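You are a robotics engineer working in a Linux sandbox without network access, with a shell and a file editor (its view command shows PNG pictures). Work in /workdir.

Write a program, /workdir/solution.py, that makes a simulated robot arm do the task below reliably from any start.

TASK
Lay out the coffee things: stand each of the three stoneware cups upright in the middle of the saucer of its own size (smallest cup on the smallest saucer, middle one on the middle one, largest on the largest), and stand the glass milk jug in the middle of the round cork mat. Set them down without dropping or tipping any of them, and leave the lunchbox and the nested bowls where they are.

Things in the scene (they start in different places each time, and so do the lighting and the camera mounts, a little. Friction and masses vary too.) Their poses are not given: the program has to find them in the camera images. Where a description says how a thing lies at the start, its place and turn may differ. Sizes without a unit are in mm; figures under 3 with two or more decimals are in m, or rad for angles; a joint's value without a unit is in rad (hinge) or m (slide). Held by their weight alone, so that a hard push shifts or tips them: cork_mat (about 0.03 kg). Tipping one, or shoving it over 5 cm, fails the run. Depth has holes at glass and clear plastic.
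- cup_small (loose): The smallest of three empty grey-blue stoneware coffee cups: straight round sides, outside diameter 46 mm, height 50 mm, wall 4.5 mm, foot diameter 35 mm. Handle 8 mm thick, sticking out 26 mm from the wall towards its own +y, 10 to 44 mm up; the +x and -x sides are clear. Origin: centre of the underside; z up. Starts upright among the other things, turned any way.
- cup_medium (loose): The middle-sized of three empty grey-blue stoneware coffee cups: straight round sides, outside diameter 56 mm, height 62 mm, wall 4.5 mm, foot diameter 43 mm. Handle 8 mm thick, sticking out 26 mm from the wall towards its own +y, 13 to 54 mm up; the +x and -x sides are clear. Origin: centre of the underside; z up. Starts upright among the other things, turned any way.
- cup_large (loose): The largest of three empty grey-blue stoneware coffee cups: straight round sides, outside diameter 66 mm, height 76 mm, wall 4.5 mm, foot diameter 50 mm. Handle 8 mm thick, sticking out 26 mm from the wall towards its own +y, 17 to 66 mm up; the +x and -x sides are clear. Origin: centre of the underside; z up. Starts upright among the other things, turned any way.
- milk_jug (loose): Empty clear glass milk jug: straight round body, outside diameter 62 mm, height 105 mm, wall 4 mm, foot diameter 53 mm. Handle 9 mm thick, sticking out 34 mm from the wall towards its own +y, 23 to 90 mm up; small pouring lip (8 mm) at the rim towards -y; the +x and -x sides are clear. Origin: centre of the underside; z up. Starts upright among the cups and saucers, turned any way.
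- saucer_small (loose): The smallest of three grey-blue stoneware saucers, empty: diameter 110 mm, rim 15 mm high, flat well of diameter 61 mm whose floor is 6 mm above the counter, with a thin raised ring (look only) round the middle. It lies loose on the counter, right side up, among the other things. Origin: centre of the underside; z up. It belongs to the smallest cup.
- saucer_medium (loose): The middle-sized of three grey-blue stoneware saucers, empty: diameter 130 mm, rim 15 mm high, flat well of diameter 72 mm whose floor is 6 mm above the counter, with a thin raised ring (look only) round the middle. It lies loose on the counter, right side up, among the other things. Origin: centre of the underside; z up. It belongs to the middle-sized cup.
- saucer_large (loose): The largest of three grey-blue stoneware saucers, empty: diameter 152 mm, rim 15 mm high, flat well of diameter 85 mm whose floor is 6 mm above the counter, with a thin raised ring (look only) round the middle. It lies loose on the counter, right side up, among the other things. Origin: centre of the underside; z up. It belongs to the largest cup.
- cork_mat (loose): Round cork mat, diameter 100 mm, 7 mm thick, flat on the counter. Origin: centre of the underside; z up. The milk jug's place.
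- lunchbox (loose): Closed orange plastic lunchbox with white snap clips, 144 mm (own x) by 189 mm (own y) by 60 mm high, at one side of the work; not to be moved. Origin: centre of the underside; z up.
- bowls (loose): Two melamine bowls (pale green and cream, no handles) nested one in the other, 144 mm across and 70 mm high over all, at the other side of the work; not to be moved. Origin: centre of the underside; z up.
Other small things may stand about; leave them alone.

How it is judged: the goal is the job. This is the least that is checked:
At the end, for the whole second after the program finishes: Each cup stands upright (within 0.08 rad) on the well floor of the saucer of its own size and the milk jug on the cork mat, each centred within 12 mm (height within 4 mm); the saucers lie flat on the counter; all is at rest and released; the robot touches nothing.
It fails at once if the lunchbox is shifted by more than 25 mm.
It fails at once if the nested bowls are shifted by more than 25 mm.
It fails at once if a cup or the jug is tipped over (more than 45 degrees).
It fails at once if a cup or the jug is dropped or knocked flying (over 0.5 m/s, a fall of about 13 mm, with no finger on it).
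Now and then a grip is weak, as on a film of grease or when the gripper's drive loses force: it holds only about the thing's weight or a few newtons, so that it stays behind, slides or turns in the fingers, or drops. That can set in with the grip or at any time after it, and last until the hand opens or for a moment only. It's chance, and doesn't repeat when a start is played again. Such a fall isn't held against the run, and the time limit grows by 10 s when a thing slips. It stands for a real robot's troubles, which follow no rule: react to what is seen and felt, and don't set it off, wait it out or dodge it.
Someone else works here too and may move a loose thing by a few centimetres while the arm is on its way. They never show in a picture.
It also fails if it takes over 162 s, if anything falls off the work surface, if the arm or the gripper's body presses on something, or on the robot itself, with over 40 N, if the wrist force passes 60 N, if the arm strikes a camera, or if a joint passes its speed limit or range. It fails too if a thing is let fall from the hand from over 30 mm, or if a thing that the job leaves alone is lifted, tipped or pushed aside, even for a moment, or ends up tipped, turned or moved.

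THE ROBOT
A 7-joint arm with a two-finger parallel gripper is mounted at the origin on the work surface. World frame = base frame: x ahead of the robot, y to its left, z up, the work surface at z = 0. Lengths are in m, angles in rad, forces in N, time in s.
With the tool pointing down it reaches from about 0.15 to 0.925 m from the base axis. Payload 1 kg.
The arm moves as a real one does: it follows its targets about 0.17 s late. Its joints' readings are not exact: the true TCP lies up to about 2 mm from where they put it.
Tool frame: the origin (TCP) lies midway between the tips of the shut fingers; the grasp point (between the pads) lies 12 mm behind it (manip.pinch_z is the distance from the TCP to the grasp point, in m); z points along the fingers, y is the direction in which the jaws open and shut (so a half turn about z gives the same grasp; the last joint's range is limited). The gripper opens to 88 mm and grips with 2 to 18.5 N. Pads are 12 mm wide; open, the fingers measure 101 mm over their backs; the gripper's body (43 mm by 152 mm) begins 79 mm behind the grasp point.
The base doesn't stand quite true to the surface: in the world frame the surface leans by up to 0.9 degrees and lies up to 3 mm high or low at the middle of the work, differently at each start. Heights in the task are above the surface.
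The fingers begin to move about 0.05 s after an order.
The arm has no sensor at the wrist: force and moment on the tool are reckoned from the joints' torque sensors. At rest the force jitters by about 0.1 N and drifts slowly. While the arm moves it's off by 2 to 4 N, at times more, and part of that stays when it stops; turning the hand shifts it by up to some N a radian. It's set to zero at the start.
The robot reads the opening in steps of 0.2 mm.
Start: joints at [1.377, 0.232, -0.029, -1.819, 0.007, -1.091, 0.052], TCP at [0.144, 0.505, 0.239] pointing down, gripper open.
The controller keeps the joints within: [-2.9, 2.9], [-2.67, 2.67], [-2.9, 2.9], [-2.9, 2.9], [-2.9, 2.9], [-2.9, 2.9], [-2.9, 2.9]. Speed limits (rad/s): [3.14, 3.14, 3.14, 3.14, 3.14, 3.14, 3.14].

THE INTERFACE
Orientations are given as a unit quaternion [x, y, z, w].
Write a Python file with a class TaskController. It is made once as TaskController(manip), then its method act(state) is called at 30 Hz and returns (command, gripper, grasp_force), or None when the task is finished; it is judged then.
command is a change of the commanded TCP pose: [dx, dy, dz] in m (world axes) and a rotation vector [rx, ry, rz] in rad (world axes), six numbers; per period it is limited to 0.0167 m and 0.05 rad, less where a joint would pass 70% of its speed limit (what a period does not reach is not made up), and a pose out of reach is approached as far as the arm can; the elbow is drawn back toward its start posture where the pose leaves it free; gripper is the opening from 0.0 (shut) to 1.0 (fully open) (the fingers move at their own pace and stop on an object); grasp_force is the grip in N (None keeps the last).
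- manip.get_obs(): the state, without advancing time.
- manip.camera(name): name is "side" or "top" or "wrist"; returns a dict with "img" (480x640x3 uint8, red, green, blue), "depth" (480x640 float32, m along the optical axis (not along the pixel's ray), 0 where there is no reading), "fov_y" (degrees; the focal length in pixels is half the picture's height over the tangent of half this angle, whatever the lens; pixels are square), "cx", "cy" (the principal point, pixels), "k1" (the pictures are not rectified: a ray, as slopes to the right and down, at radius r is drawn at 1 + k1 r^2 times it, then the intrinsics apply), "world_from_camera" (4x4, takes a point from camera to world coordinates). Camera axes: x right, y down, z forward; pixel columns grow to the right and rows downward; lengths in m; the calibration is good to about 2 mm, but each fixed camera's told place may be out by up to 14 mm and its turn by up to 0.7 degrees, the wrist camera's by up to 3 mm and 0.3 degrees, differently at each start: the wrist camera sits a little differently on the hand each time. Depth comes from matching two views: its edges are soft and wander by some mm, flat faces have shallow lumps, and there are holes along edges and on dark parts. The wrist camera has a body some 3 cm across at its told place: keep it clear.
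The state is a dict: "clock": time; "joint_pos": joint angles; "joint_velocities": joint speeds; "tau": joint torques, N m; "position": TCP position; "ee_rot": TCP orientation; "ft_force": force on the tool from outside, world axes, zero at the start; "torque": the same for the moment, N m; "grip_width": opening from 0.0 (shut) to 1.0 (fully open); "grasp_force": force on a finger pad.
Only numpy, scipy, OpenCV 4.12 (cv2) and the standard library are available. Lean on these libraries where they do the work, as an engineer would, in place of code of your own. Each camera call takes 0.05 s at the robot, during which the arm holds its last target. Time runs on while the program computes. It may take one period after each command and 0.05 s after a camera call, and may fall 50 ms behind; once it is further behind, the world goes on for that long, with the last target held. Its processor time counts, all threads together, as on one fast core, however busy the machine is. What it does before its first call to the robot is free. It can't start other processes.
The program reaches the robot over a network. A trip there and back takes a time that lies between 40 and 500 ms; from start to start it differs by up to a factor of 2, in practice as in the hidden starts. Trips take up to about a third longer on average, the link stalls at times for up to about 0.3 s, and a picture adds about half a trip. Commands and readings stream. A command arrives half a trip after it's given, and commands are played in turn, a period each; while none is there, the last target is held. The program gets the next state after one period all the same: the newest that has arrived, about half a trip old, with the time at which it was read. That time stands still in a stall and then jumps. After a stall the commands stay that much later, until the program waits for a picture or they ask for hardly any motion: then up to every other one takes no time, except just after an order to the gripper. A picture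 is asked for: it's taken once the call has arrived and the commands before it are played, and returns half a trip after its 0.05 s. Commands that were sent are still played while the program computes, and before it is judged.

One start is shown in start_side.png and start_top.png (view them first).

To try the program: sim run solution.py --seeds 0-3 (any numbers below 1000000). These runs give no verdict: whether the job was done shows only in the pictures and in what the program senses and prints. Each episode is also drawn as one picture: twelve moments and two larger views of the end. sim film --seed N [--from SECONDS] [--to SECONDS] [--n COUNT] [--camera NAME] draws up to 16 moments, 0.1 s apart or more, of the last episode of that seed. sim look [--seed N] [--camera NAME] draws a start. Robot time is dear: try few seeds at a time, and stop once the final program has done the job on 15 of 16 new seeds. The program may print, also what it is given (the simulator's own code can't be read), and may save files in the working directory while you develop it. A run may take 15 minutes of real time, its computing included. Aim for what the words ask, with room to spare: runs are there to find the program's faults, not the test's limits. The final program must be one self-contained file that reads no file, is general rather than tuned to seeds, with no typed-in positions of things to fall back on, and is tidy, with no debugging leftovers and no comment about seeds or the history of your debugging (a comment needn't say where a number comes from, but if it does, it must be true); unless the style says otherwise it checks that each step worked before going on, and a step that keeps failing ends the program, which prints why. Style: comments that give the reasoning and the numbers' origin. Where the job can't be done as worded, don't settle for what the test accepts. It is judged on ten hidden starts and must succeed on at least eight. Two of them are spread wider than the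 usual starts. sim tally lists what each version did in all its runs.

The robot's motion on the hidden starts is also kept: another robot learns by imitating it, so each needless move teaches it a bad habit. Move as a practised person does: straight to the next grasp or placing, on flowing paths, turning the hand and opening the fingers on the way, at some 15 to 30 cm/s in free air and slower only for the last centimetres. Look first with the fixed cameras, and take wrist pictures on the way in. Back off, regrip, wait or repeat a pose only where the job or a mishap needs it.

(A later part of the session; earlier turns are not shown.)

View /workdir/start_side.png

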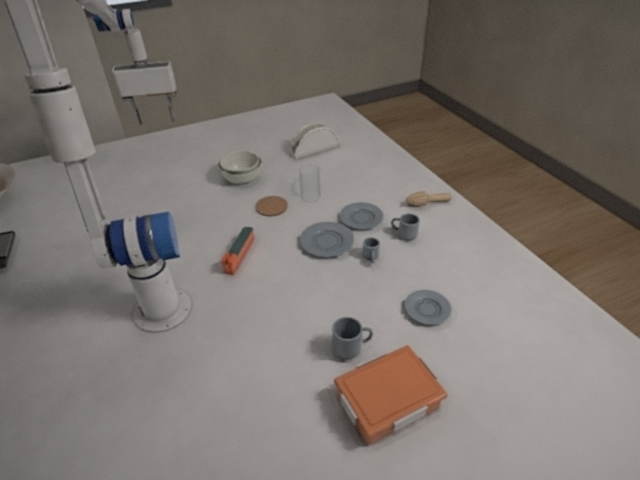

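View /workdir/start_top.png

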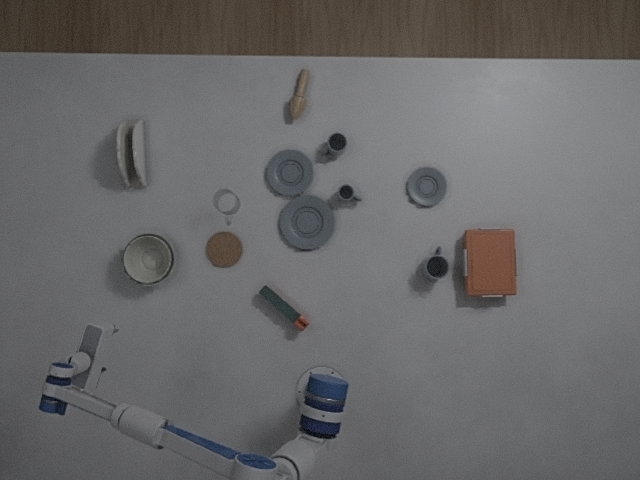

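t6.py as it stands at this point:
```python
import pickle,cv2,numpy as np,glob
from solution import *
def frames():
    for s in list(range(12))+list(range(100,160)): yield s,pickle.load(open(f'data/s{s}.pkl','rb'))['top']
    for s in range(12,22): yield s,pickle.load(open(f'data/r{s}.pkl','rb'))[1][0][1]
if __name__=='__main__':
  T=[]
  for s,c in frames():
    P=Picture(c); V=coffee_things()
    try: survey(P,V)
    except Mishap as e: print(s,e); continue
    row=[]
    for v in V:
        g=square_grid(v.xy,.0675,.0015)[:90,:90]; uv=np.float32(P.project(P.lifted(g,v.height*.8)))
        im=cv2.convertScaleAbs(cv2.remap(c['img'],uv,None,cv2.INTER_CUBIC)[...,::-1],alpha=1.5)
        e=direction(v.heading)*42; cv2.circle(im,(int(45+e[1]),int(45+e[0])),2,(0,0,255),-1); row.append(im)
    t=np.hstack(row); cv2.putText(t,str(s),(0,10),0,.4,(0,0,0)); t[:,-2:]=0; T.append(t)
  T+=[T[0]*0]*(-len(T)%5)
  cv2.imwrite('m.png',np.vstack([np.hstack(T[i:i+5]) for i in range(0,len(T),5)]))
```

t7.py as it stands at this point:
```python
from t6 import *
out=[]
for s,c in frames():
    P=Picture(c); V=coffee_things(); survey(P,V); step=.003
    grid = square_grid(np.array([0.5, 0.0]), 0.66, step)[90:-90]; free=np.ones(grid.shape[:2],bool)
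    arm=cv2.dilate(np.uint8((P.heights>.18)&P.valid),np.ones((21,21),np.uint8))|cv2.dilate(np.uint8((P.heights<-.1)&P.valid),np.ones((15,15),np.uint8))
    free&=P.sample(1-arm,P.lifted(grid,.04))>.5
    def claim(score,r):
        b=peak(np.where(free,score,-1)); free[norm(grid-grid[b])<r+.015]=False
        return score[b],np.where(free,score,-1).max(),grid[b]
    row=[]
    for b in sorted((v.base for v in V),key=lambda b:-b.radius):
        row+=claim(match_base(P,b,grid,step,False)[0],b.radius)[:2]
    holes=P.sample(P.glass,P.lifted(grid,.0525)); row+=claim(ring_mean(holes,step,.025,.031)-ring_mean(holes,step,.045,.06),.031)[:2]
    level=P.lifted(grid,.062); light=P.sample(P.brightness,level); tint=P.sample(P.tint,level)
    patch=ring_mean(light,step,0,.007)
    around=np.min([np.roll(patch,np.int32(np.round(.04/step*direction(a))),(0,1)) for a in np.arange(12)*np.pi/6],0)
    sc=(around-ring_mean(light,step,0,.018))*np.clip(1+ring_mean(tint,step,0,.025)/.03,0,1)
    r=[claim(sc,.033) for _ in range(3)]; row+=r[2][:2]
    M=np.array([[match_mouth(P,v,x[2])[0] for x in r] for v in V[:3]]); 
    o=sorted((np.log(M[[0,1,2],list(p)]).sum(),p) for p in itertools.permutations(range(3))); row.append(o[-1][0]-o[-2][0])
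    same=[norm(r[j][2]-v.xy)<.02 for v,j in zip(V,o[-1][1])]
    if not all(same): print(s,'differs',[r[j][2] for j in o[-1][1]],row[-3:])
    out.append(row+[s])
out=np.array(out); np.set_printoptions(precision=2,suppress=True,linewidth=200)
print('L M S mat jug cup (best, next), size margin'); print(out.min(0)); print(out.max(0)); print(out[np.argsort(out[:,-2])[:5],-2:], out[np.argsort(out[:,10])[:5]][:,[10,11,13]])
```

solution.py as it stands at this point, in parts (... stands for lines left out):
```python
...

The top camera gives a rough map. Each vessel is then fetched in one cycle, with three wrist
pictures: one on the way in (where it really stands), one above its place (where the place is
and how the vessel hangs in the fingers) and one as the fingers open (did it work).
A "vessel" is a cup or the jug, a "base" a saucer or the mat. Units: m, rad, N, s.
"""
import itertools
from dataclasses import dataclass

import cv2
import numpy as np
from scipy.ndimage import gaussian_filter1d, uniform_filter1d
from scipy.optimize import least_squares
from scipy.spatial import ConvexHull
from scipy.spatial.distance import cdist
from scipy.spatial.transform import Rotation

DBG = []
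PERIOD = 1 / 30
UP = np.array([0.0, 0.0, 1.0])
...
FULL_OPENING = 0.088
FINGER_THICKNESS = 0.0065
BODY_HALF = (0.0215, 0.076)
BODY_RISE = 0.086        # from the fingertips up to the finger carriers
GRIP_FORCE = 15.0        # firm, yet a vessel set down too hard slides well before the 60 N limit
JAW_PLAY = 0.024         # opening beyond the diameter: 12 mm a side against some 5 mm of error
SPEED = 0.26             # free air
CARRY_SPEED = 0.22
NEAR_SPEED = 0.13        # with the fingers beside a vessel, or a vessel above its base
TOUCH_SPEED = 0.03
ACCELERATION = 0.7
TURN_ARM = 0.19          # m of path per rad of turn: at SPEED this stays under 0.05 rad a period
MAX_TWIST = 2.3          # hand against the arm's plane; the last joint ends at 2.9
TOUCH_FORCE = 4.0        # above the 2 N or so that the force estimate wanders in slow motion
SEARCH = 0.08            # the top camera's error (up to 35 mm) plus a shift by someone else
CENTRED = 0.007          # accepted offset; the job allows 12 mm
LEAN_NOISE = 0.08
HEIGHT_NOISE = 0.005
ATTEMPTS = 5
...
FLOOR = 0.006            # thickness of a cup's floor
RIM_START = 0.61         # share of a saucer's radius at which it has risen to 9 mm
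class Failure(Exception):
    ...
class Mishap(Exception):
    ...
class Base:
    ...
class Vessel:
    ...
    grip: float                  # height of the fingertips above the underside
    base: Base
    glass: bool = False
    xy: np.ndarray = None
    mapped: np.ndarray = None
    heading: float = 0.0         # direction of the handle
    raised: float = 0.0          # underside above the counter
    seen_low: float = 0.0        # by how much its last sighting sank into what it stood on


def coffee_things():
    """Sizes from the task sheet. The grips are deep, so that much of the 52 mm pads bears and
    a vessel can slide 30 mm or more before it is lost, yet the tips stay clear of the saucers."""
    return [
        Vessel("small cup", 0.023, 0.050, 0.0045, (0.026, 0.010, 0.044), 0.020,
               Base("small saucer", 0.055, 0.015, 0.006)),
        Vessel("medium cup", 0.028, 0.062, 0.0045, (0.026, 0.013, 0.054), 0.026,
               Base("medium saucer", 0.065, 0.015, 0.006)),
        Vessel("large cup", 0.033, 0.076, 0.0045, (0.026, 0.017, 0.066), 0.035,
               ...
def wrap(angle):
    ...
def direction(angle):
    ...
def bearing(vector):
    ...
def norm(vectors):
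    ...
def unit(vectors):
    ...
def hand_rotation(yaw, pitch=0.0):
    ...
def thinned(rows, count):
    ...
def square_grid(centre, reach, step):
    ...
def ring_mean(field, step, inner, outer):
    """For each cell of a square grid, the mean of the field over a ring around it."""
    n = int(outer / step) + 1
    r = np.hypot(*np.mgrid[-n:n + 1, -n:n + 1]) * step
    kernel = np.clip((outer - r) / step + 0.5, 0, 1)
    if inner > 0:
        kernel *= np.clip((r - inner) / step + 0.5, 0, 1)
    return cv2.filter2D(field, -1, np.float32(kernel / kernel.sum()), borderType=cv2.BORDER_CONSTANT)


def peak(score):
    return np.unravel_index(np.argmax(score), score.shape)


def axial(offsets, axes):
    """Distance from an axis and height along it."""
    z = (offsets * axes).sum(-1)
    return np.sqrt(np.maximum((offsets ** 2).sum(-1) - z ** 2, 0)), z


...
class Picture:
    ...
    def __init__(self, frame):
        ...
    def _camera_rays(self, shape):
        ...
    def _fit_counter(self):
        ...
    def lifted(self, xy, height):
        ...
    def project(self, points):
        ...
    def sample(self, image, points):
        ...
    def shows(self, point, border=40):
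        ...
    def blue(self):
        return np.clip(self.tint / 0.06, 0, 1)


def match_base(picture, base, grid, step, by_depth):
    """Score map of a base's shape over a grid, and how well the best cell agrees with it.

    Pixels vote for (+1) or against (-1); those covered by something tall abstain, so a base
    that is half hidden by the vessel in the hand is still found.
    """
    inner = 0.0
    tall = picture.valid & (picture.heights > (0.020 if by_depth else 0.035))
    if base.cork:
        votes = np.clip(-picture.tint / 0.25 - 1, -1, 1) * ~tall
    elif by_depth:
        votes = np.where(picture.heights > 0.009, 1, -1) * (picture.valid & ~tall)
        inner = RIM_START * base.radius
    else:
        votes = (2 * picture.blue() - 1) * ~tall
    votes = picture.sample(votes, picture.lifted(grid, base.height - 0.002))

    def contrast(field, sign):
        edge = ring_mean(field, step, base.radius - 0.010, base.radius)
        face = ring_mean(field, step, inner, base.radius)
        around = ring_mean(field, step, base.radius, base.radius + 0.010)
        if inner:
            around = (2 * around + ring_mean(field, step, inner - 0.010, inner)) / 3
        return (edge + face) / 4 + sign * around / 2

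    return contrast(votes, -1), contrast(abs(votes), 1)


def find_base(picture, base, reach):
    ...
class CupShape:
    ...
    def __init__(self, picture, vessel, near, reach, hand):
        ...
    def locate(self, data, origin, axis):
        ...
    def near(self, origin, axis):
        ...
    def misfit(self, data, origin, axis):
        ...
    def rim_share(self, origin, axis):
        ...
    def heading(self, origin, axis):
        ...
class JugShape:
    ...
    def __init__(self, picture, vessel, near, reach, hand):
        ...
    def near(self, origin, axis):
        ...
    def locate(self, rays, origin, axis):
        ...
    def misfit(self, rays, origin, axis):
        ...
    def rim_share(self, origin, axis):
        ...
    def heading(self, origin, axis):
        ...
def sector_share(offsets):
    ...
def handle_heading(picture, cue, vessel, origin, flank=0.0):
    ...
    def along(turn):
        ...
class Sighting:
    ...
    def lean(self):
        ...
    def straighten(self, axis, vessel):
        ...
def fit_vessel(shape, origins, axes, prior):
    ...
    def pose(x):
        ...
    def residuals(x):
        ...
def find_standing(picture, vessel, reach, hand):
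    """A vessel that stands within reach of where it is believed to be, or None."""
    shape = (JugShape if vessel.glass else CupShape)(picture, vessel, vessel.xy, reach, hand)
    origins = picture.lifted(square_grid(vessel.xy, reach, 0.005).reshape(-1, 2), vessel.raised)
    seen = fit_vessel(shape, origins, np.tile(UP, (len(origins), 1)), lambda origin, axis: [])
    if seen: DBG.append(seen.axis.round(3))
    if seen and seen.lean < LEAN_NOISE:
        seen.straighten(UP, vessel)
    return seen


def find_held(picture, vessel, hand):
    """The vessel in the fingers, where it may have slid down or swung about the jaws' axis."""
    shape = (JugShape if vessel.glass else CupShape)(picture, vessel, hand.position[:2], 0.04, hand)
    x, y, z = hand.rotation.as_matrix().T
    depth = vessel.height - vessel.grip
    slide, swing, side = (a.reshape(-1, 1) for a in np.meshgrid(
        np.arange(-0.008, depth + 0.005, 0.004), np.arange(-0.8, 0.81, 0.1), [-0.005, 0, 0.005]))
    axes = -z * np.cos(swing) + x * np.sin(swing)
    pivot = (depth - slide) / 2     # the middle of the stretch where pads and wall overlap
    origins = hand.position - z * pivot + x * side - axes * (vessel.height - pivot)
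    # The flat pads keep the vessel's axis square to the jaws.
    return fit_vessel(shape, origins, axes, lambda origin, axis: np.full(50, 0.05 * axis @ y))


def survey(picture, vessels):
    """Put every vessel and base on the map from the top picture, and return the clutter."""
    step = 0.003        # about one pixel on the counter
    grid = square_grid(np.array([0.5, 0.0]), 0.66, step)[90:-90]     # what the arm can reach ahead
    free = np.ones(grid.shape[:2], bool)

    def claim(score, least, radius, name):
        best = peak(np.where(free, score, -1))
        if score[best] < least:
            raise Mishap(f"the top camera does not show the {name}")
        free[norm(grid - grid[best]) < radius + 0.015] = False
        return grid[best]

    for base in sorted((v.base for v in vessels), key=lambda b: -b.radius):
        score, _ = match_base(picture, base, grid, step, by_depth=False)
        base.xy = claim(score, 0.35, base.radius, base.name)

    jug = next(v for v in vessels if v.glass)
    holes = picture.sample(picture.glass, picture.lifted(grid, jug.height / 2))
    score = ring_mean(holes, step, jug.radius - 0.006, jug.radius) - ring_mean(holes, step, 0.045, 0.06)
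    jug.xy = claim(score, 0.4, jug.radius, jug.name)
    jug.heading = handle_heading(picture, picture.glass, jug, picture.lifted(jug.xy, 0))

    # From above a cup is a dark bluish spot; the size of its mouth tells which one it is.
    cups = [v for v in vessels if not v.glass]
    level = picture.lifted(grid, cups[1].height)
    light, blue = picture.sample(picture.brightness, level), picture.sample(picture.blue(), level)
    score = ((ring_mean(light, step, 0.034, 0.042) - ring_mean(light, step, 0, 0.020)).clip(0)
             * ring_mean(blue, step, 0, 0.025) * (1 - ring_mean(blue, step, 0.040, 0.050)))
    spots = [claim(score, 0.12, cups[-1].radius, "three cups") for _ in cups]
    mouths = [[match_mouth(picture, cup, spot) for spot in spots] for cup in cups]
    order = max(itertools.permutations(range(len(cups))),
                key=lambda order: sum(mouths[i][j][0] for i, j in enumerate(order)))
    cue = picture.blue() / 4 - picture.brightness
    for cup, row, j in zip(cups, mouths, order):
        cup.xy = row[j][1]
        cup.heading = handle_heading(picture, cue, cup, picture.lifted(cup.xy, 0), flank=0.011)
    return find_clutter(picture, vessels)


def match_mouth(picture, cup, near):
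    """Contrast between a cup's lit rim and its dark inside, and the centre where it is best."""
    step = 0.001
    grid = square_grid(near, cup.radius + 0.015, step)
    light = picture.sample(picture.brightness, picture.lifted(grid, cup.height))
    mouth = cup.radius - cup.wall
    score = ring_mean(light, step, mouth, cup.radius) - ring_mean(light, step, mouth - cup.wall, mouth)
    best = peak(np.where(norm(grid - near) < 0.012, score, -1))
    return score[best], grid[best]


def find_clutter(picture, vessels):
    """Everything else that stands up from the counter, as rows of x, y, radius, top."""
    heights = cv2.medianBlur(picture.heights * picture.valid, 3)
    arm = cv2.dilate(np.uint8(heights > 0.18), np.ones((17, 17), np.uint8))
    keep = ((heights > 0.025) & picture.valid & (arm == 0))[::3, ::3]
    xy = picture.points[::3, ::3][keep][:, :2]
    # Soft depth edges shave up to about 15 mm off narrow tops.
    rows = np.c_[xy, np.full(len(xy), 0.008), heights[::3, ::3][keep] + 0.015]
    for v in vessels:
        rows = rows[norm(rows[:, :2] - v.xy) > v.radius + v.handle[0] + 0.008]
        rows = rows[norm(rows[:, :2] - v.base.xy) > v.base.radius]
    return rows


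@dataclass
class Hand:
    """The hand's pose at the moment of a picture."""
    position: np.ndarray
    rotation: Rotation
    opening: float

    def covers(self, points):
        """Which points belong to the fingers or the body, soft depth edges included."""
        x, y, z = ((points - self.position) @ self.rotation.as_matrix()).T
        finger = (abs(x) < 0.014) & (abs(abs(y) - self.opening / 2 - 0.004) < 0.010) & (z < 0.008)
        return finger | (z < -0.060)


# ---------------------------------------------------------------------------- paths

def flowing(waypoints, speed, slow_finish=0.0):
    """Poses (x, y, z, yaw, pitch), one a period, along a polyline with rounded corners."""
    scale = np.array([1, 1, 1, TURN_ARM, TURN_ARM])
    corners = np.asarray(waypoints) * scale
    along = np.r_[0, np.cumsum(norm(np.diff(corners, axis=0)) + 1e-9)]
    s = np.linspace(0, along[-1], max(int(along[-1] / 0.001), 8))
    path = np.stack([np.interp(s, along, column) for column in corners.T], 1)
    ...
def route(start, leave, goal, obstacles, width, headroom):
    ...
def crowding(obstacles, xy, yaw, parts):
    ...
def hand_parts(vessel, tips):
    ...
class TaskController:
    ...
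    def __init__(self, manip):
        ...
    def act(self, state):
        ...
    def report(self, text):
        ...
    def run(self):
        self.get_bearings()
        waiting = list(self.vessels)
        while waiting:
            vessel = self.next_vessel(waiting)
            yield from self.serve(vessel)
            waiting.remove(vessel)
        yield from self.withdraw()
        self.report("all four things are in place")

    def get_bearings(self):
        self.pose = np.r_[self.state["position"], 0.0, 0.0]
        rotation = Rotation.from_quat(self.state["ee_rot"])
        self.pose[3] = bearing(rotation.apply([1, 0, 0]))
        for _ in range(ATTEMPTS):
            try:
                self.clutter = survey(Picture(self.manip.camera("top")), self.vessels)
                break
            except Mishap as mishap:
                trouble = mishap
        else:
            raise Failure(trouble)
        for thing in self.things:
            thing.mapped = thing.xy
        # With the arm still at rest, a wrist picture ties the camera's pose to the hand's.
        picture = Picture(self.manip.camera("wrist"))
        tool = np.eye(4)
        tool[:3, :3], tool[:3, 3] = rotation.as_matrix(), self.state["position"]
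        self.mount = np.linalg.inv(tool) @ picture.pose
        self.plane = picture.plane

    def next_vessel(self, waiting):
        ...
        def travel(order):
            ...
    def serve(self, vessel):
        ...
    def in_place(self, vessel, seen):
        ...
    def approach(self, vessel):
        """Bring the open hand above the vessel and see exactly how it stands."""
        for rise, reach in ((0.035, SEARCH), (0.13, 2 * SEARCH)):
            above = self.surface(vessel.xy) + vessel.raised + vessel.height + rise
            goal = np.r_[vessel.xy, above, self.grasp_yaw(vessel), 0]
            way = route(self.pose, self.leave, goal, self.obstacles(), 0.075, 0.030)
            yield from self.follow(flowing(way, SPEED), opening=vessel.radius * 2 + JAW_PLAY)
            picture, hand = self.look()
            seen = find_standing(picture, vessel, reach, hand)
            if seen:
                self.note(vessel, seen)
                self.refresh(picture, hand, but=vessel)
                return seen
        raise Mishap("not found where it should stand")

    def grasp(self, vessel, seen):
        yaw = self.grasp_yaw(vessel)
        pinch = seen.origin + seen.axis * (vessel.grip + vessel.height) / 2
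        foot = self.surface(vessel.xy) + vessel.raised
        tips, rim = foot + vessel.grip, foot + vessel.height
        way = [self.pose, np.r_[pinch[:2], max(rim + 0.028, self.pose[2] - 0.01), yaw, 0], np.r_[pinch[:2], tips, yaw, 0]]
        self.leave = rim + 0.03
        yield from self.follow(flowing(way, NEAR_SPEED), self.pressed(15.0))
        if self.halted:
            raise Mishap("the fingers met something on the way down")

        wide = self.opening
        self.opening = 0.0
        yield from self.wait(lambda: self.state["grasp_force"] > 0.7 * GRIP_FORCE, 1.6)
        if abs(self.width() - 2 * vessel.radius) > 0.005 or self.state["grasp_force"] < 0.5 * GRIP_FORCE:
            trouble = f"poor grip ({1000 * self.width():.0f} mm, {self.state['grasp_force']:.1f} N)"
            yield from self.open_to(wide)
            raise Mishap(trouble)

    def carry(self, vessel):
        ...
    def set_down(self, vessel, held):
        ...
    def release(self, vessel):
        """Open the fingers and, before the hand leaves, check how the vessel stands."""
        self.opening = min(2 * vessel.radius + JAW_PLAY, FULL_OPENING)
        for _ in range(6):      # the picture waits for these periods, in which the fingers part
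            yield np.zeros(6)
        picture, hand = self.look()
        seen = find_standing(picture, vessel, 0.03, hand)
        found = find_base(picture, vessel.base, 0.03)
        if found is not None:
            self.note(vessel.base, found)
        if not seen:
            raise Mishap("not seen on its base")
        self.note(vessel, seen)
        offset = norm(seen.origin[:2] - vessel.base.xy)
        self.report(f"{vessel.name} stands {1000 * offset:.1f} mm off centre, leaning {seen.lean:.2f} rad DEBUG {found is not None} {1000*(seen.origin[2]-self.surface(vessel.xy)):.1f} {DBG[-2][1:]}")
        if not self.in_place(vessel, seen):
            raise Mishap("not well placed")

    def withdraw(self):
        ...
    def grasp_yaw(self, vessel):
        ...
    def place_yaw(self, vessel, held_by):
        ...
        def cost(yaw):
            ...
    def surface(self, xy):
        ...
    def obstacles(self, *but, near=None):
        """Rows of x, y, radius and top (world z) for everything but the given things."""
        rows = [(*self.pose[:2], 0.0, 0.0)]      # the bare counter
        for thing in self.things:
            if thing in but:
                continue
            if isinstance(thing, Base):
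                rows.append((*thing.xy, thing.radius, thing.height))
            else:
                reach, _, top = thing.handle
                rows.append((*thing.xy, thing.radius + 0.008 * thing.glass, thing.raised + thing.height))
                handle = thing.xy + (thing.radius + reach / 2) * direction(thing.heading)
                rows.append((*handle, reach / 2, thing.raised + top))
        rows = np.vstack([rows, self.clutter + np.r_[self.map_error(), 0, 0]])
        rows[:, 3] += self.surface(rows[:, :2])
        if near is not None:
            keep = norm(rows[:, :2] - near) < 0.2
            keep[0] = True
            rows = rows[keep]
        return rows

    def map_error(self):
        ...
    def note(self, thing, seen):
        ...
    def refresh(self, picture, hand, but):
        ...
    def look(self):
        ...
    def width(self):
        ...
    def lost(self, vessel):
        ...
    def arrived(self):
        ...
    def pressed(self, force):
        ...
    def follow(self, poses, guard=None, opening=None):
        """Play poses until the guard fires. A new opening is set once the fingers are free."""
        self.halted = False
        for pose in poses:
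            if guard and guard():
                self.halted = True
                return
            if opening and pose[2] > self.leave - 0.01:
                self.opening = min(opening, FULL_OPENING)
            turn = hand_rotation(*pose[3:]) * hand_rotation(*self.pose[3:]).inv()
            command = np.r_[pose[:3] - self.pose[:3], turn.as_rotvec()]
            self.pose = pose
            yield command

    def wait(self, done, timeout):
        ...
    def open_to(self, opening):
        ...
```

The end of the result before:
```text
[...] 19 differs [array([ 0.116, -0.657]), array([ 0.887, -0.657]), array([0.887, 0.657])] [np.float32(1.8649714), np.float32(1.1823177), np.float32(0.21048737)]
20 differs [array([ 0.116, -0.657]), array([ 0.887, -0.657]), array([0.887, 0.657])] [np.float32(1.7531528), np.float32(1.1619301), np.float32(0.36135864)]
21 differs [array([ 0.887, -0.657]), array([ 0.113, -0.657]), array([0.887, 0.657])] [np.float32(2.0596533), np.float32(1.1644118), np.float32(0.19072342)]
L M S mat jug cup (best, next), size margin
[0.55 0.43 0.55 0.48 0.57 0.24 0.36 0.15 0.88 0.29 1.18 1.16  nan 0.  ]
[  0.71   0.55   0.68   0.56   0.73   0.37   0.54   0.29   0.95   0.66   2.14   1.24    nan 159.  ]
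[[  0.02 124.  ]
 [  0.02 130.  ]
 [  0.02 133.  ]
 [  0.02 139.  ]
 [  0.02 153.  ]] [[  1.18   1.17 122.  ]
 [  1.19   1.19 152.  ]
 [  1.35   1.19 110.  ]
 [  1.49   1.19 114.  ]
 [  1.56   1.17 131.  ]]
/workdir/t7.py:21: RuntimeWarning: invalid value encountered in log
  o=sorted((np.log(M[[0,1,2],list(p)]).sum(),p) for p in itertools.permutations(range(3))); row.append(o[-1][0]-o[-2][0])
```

```bash
cd /workdir; sed -i 's/borderType=cv2.BORDER_CONSTANT/borderType=cv2.BORDER_REPLICATE/; s|-picture.tint / 0.25 - 1|-picture.tint / 0.2 - 1|' solution.py; sed -i 's/; print(out.min(0))/; print("gaps",(out[:,0:12:2]-out[:,1:12:2]).min(0)); print(out.min(0))/' t7.py; python3 t7.py | tail -30
```

```text
102 differs [array([0.512, 0.27 ]), array([ 0.362, -0.249]), array([0.497, 0.138])] [np.float32(0.46449852), np.float32(0.030723425), np.float32(0.26507473)]
20 differs [array([ 0.605, -0.144]), array([ 0.347, -0.282]), array([0.536, 0.192])] [np.float32(0.22722769), np.float32(0.041885853), np.float32(0.5211897)]
L M S mat jug cup (best, next), size margin
gaps [0.01 0.01 0.24 0.24 0.27 0.19]
[0.55 0.43 0.55 0.48 0.57 0.24 0.46 0.16 0.88 0.29 0.23 0.01 0.27 0.  ]
[  0.71   0.55   0.68   0.56   0.73   0.37   0.67   0.28   0.95   0.66   0.91   0.14   1.3  159.  ]
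[[  0.27 102.  ]
 [  0.28  16.  ]
 [  0.33 128.  ]
 [  0.35 131.  ]
 [  0.39 129.  ]] [[  0.23   0.04  20.  ]
 [  0.26   0.02  15.  ]
 [  0.29   0.02 116.  ]
 [  0.31   0.09 158.  ]
 [  0.34   0.02  21.  ]]
```

```bash
cd /workdir; cat > t8.py <<'E'
from t6 import *
T=[]
for s in (102,128,131,129):
    d=pickle.load(open(f'data/s{s}.pkl','rb')); P=Picture(d['top']); S=Picture(d['side']); V=coffee_things(); 
    import solution
    try: survey(P,V)
    except Exception as e: print(e)
    row=[]
    for v in V[:3]:
        k=S.valid&(norm(S.points[...,:2]-v.xy)<.055); print(s,v.name,v.xy,np.percentile(S.heights[k],98).round(3),[round(float(match_mouth(P,c,v.xy)[0]),2) for c in V[:3]])
        g=square_grid(v.xy,.06,.0004)[:300,:300]; uv=np.float32(P.project(P.lifted(g,.062)))
        row.append(cv2.convertScaleAbs(cv2.remap(d['top']['img'],uv,None,cv2.INTER_CUBIC)[...,::-1],alpha=1.8))
    T.append(np.hstack(row))
cv2.imwrite('m.png',np.vstack([np.hstack(T[:2]),np.hstack(T[2:])]))
E
python3 t8.py
```

View /workdir/m.png

```text
102 small cup [ 0.365 -0.268] 0.038 [0.42, 0.25, 0.13]
102 medium cup [0.512 0.272] 0.052 [0.29, 0.32, 0.19]
102 large cup [0.491 0.14 ] 0.07 [0.21, 0.27, 0.36]
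128 small cup [0.476 0.124] 0.036 [0.46, 0.26, 0.19]
128 medium cup [0.668 0.187] 0.049 [0.43, 0.43, 0.3]
128 large cup [0.53 0.03] 0.064 [0.34, 0.47, 0.45]
131 small cup [ 0.366 -0.353] 0.042 [0.58, 0.31, 0.18]
131 medium cup [0.677 0.175] 0.051 [0.49, 0.41, 0.26]
131 large cup [ 0.663 -0.21 ] 0.065 [0.32, 0.43, 0.39]
129 small cup [ 0.547 -0.199] 0.047 [0.55, 0.3, 0.19]
129 medium cup [ 0.665 -0.17 ] 0.051 [0.54, 0.5, 0.28]
129 large cup [0.56  0.029] 0.065 [0.3, 0.58, 0.47]
```

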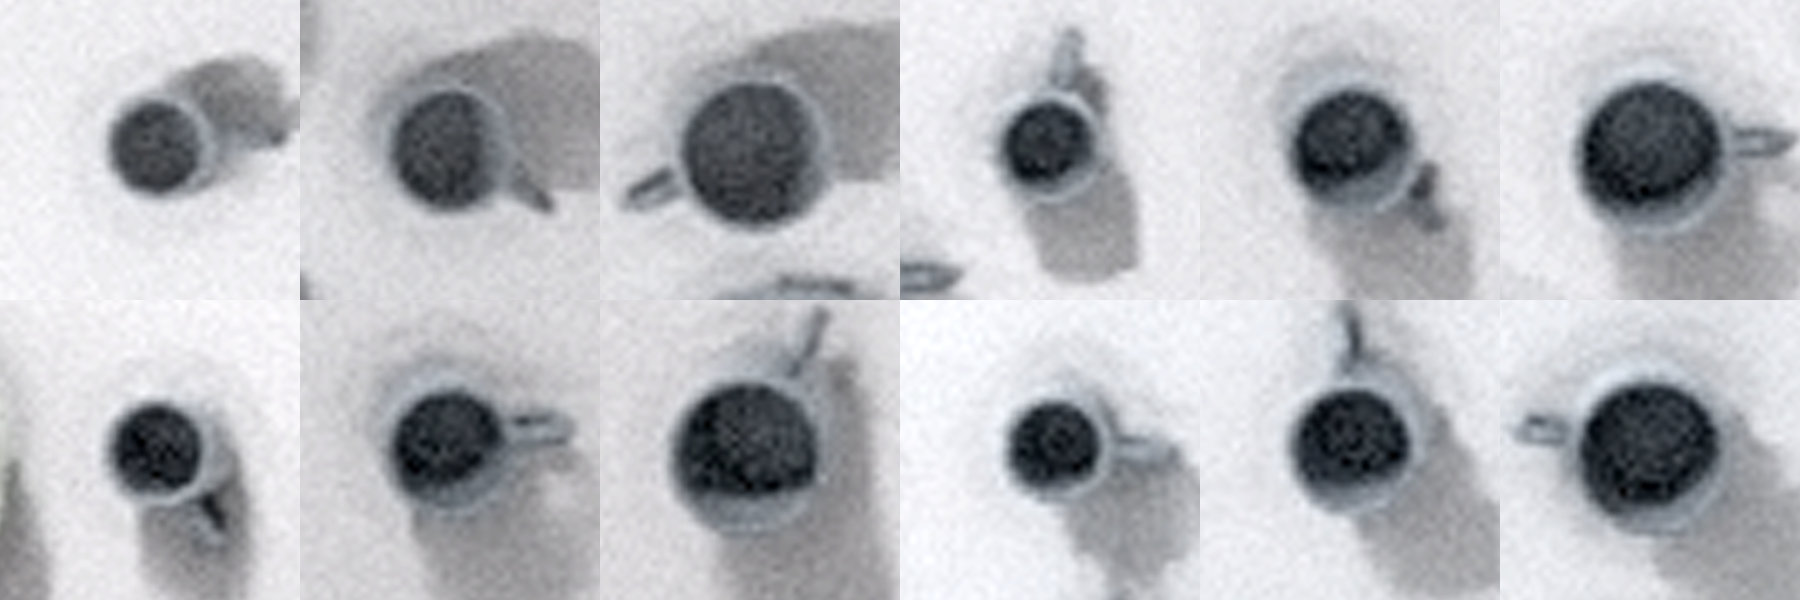

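```bash
cd /workdir; python3 - <<'E'
s=open('solution.py').read()
def rep(a,b):
    global s
    assert s.count(a)==1,a
    s=s.replace(a,b)
a=s.index("def survey("); b=s.index("def find_clutter")
s=s[:a]+'''def survey(picture, vessels):
    """Put every vessel and base on the map from the top picture."""
    step = 0.003        # about one pixel on the counter
    grid = square_grid(np.array([0.5, 0.0]), 0.66, step)[90:-90]     # the arm's reach ahead
    free = picture.sample(picture.arm(), picture.lifted(grid, 0.04)) == 0

    def claim(score, least, radius, name):
        """The best free spot. `least` is about half of what the real thing scores."""
        best = peak(np.where(free, score, -1))
        if score[best] < least:
            raise Mishap(f"the top camera does not show the {name}")
        free[norm(grid - grid[best]) < radius + 0.015] = False
        return grid[best]

    jug = next(v for v in vessels if v.glass)
    cups = [v for v in vessels if not v.glass]
    saucers = [cup.base for cup in cups]

    scores = [match_base(picture, saucer, grid, step, by_depth=False)[0] for saucer in saucers]
    spots = [claim(np.max(scores, axis=0), 0.3, saucers[-1].radius, "three saucers") for _ in saucers]
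    assign(saucers, [[best_near(score, grid, spot, 0.02) for spot in spots] for score in scores])

    mat = jug.base
    mat.xy = claim(match_base(picture, mat, grid, step, by_depth=False)[0], 0.3, mat.radius, mat.name)
    jug.xy = claim(match_jug(picture, jug, grid, step), 0.45, jug.radius, jug.name)
    jug.heading = handle_heading(picture, picture.glass, jug, picture.lifted(jug.xy, 0))

    # From above a cup is a dark spot, not reddish, that is lighter on every side 40 mm away;
    # a long dark thing fails along its length. The size of the mouth tells which cup it is.
    level = picture.lifted(grid, cups[1].height)
    light = picture.sample(picture.brightness, level)
    patches = ring_mean(light, step, 0, 0.007)
    shifts = np.int32(np.round(0.04 / step * direction(np.arange(12) * np.pi / 6)))
    around = np.min([np.roll(patches, shift, (0, 1)) for shift in shifts], axis=0)
    cool = np.clip(1 + ring_mean(picture.sample(picture.tint, level), step, 0, 0.025) / 0.03, 0, 1)
    score = (around - ring_mean(light, step, 0, 0.018)) * cool
    spots = [claim(score, 0.1, cups[-1].radius, "three cups") for _ in cups]
    assign(cups, [[match_mouth(picture, cup, spot, 0.025) for spot in spots] for cup in cups])
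    cue = picture.blue() / 4 - picture.brightness
    for cup in cups:
        cup.heading = handle_heading(picture, cue, cup, picture.lifted(cup.xy, 0), flank=0.011)


def assign(things, matches):
    """Share out spots among look-alikes, given a (score, centre) for each thing at each spot."""
    scores = np.log([[max(score, 1e-3) for score, _ in row] for row in matches])
    o=sorted((scores[[0,1,2],list(p)].sum()) for p in itertools.permutations(range(3))); DBG.append(o[-1]-o[-2])
    for i, j in zip(*linear_sum_assignment(scores, maximize=True)):
        things[i].xy = matches[i][j][1]


def match_jug(picture, jug, grid, step):
    """From above the jug is a ring of depth holes with none around it."""
    holes = picture.sample(picture.glass, picture.lifted(grid, jug.raised + jug.height / 2))
    return ring_mean(holes, step, jug.radius - 0.006, jug.radius) - ring_mean(holes, step, 0.045, 0.06)


def match_mouth(picture, cup, near, reach):
    """Contrast between a cup's lit rim and its dark inside, and the centre where it is best."""
    step = 0.0015
    grid = square_grid(near, cup.radius + reach, step)
    light = np.exp(picture.sample(picture.brightness, picture.lifted(grid, cup.raised + cup.height)))
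    mouth = cup.radius - cup.wall
    score = ring_mean(light, step, mouth, cup.radius) - ring_mean(light, step, mouth - cup.wall, mouth)
    return best_near(score, grid, near, reach)


def offset_from_above(picture, vessel, near):
    """How far the top picture shows a vessel from its base's centre; None if the arm hides it."""
    step, reach = 0.002, 0.05
    grid = square_grid(near, vessel.base.radius + reach + 0.01, step)
    hidden = picture.sample(picture.arm(), picture.lifted(grid, vessel.height / 2)) > 0
    if hidden[norm(grid - near) < vessel.base.radius].any():
        return None
    _, centre = best_near(match_base(picture, vessel.base, grid, step, by_depth=False)[0], grid, near, reach)
    if vessel.glass:
        _, found = best_near(match_jug(picture, vessel, grid, step), grid, near, reach)
    else:
        _, found = match_mouth(picture, vessel, near, reach)
    return norm(found - centre)


'''+s[b:]
rep("from scipy.optimize import least_squares","from scipy.optimize import least_squares, linear_sum_assignment")
rep('''def axial(''','''def best_near(score, grid, centre, reach):
    """The highest score within reach of a point, and where it is."""
    best = peak(np.where(norm(grid - centre) < reach, score, -np.inf))
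    return score[best], grid[best]


def axial(''')
rep('''    arm = cv2.dilate(np.uint8(heights > 0.18), np.ones((17, 17), np.uint8))
    keep = ((heights > 0.025) & picture.valid & (arm == 0))[::3, ::3]''','''    keep = ((heights > 0.025) & picture.valid & (picture.arm() == 0))[::3, ::3]''')
rep('''        return np.clip(self.tint / 0.06, 0, 1)
''','''        return np.clip(self.tint / 0.06, 0, 1)

    def arm(self):
        """Where a fixed camera sees the arm, taller than any of the things, and its ragged edge."""
        return cv2.dilate(np.uint8(self.valid & (self.heights > 0.18)), np.ones((21, 21), np.uint8))
''')
rep('''                self.clutter = survey(Picture(self.manip.camera("top")), self.vessels)
''','''                picture = Picture(self.manip.camera("top"))
                survey(picture, self.vessels)
''')
rep('''        for thing in self.things:
            thing.mapped = thing.xy
''','''        self.clutter = find_clutter(picture, self.vessels)
        for thing in self.things:
            thing.mapped = thing.xy
''')
a=s.index("        waiting = list(self.vessels)"); b=s.index("    def get_bearings")
s=s[:a]+'''        yield from self.serve_all(self.vessels)
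        # Someone may have shifted a thing since it was placed.
        doubtful = self.review()
        if doubtful:
            yield from self.serve_all(doubtful)
        self.report("all four things are in place")

    def serve_all(self, vessels):
        waiting = list(vessels)
        while waiting:
            vessel = self.next_vessel(waiting)
            yield from self.serve(vessel)
            waiting.remove(vessel)
        yield from self.withdraw()

    def review(self):
        """The vessels that the top camera shows off their bases' centres."""
        picture = Picture(self.manip.camera("top"))
        doubtful = []
        for vessel in self.vessels:
            offset = offset_from_above(picture, vessel, vessel.base.xy - self.map_error())
            self.report(f"DEBUG review {vessel.name} {offset and round(1000*offset,1)}")
            if offset is not None and offset > 0.011:
                self.report(f"{vessel.name} looks {1000 * offset:.0f} mm off centre from above")
                doubtful.append(vessel)
        return doubtful

'''+s[b:]
rep('''self.obstacles(), 0.075, 0.030)
            yield from self.follow(flowing(way, SPEED), opening=vessel.radius * 2 + JAW_PLAY)
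''','''self.obstacles(), 0.09, 0.030)
            yield from self.follow(flowing(way, SPEED), opening=vessel.opening)
            yield from self.open_to(vessel.opening)
''')
rep('''                return seen
        raise Mishap("not found where it should stand")
''','''                return seen
            self.check_size(vessel, picture, hand)
        raise Mishap("not found standing where it should be")

    def check_size(self, cup, picture, hand):
        """If another cup stands where the top camera put this one, the two change places on the map."""
        unseen = [v for v in self.vessels if v.mapped is not None and not v.glass]
        for other in unseen if cup in unseen else []:
            if other is not cup and find_standing(picture, replace(other, xy=cup.xy), 0.04, hand):
                cup.xy, other.xy = other.xy, cup.xy
                cup.mapped, other.mapped = other.mapped, cup.mapped
                cup.heading, other.heading = other.heading, cup.heading
                raise Mishap(f"the cup here is the {other.name}")
''')
rep("from dataclasses import dataclass","from dataclasses import dataclass, replace")
rep('''what it stood on
''','''what it stood on

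    @property
    def opening(self):
        return min(2 * self.radius + JAW_PLAY, FULL_OPENING)
''')
rep('''            if opening and pose[2] > self.leave - 0.01:
                self.opening = min(opening, FULL_OPENING)''','''            if opening and self.state["position"][2] > self.leave - 0.025:
                self.opening = opening''')
rep("self.opening = min(2 * vessel.radius + JAW_PLAY, FULL_OPENING)","self.opening = vessel.opening")
rep("        wide = self.opening\n","")
rep("self.open_to(wide)","self.open_to(vessel.opening)")
rep('''self.state["grasp_force"] > 0.7 * GRIP_FORCE, 1.6)''','''self.state["grasp_force"] > 0.7 * GRIP_FORCE or self.lost(vessel), 1.8)''')
open('solution.py','w').write(s)
E
cat > t9.py <<'E'
from t6 import *
import solution,time
old=pickle.load(open('old.pkl','rb')) if 0 else {}
M=[]
for s,c in frames():
    t=time.time();P=Picture(c); V=coffee_things(); solution.DBG.clear(); survey(P,V); M.append(solution.DBG+[s,time.time()-t])
    if s<12 or s>=100:
        S=Picture(pickle.load(open(f'data/s{s}.pkl','rb'))['side'])
        h=[np.percentile(S.heights[S.valid&(norm(S.points[...,:2]-v.xy)<.055)],98) for v in V[:3]]
        if not h[0]<h[1]<h[2]: print(s,h)
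M=np.array(M); print(M[M[:,0].argsort()[:4]],M[M[:,1].argsort()[:4]])
E
python3 t9.py; python3 t6.py; sed -n '/^class TaskController/,$p' solution.py | grep -n "" | sed -n 125,215p
```

View /workdir/m.png

```text
[[  0.63991392   0.67338848 129.           0.32059169]
 [  0.65395451   0.79349995 154.           0.2947433 ]
 [  0.68739033   1.20078659 112.           0.30622172]
 [  0.71701598   1.1342802    2.           0.36804175]] [[  0.81073129   0.4946146   16.           0.28885198]
 [  0.76682305   0.49635315 131.           0.2896142 ]
 [  0.79653203   0.58540249 128.           0.35931468]
 [  1.01994228   0.63615036 102.           0.37267971]]
125:                return seen
126:            self.check_size(vessel, picture, hand)
127:        raise Mishap("not found standing where it should be")
128:
129:    def check_size(self, cup, picture, hand):
130:        """If another cup stands where the top camera put this one, the two change places on the map."""
131:        unseen = [v for v in self.vessels if v.mapped is not None and not v.glass]
132:        for other in unseen if cup in unseen else []:
133:            if other is not cup and find_standing(picture, replace(other, xy=cup.xy), 0.04, hand):
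134:                cup.xy, other.xy = other.xy, cup.xy
135:                cup.mapped, other.mapped = other.mapped, cup.mapped
136:                cup.heading, other.heading = other.heading, cup.heading
137:                raise Mishap(f"the cup here is the {other.name}")
138:
139:    def grasp(self, vessel, seen):
140:        yaw = self.grasp_yaw(vessel)
141:        pinch = seen.origin + seen.axis * (vessel.grip + vessel.height) / 2
142:        foot = self.surface(vessel.xy) + vessel.raised
143:        tips, rim = foot + vessel.grip, foot + vessel.height
144:        way = [self.pose, np.r_[pinch[:2], max(rim + 0.028, self.pose[2] - 0.01), yaw, 0], np.r_[pinch[:2], tips, yaw, 0]]
145:        self.leave = rim + 0.03
146:        yield from self.follow(flowing(way, NEAR_SPEED), self.pressed(15.0))
147:        if self.halted:
148:            raise Mishap("the fingers met something on the way down")
149:
150:        self.opening = 0.0
151:        yield from self.wait(lambda: self.state["grasp_force"] > 0.7 * GRIP_FORCE or self.lost(vessel), 1.8)
152:        if abs(self.width() - 2 * vessel.radius) > 0.005 or self.state["grasp_force"] < 0.5 * GRIP_FORCE:
153:            trouble = f"poor grip ({1000 * self.width():.0f} mm, {self.state['grasp_force']:.1f} N)"
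154:            yield from self.open_to(vessel.opening)
155:            raise Mishap(trouble)
156:
157:    def carry(self, vessel):
158:        """Take the vessel to above its base; returns its origin and axis in the tool frame."""
159:        base = vessel.base
160:        # The fingertips stay a whole vessel's height above all they pass, so that one which
161:        # slides down the pads or stays behind is not dragged into anything.
162:        headroom = vessel.height + 0.008
163:        held_by = vessel.heading - self.pose[3]
164:        for rise, reach in ((0.0, SEARCH), (0.08, 2 * SEARCH)):
165:            above = self.surface(base.xy) + base.height + headroom + rise
166:            goal = np.r_[base.xy, above, self.place_yaw(vessel, held_by), 0]
167:            way = route(self.pose, self.leave, goal, self.obstacles(vessel), vessel.radius + vessel.handle[0] + 0.02, headroom)
168:            yield from self.follow(flowing(way, CARRY_SPEED), lambda: self.lost(vessel))
169:            if not self.halted:
170:                picture, hand = self.look()
171:                seen = find_held(picture, vessel, hand)
172:            if self.halted or not seen and (yield from self.wait(lambda: self.lost(vessel), 0.5)):
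173:                vessel.xy, vessel.raised = self.state["position"][:2], 0.0
174:                raise Mishap("it slipped out of the fingers")
175:            found = find_base(picture, base, reach)
176:            if found is not None:
177:                self.note(base, found)
178:                break
179:        else:
180:            raise Failure(f"the {base.name} is not where it was")
181:        vessel.heading = self.pose[3] + held_by
182:        if not seen:    # the fingers feel it, so take it to hang as it was gripped
183:            self.report("DEBUG held not seen")
184:            return np.array([0, 0, vessel.grip]), -UP
185:        to_tool = hand.rotation.inv()
186:        self.report(f"DEBUG raw held {np.round(1000*to_tool.apply(seen.origin - hand.position)-[0,0,1000*vessel.grip],1)} {to_tool.apply(seen.axis).round(3)} {DBG[-1]}")
187:        if seen.lean < LEAN_NOISE:
188:            seen.straighten(UP, vessel)
189:        origin = to_tool.apply(seen.origin + vessel.seen_low * UP - hand.position)
190:        if seen.lean < LEAN_NOISE and abs(origin[2] - vessel.grip) < HEIGHT_NOISE:
191:            origin[2] = vessel.grip
192:        return origin, to_tool.apply(seen.axis)
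193:
194:    def set_down(self, vessel, held):
195:        """Lower the vessel, upright, until the base is felt to carry it."""
196:        origin, axis = held
197:        base = vessel.base
198:        pitch = swing = np.arctan2(axis[0], -axis[2])
199:        yaw = self.pose[3]
200:        seat = np.r_[base.xy, self.surface(base.xy) + base.seat]
201:        goal = np.r_[seat - hand_rotation(yaw, pitch).apply(origin), yaw, pitch]
202:        self.report(f"DEBUG held {np.round(origin*1000,1)} swing {swing:.3f} corr {np.round(1000*(goal-self.pose)[:3],1)}")
203:        assert hand_rotation(yaw, pitch).apply(axis)[2] > 0.995
204:        above = goal.copy()
205:        above[2] = max(goal[2] + 0.025, self.pose[2] - 0.01)
206:        goal[2] -= 0.001
207:        vessel.xy, vessel.raised = base.xy, base.seat
208:        self.leave = seat[2] + vessel.height + 0.03
209:        touched = self.pressed(TOUCH_FORCE)
210:        yield from self.follow(flowing([self.pose, above, goal], NEAR_SPEED, 0.005), self.pressed(2 * TOUCH_FORCE))
211:        yield from self.wait(lambda: touched() or self.lost(vessel) or self.arrived(), 1.0)
212:        # Not there yet: creep on at 7 mm/s, slowly enough for the late news of the touch.
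213:        if not touched(): self.report("DEBUG creep")
214:        creep = np.linspace(self.pose, self.pose - [0, 0, 0.010, 0, 0], 43)
215:        yield from self.follow(creep, lambda: touched() or self.lost(vessel))
```

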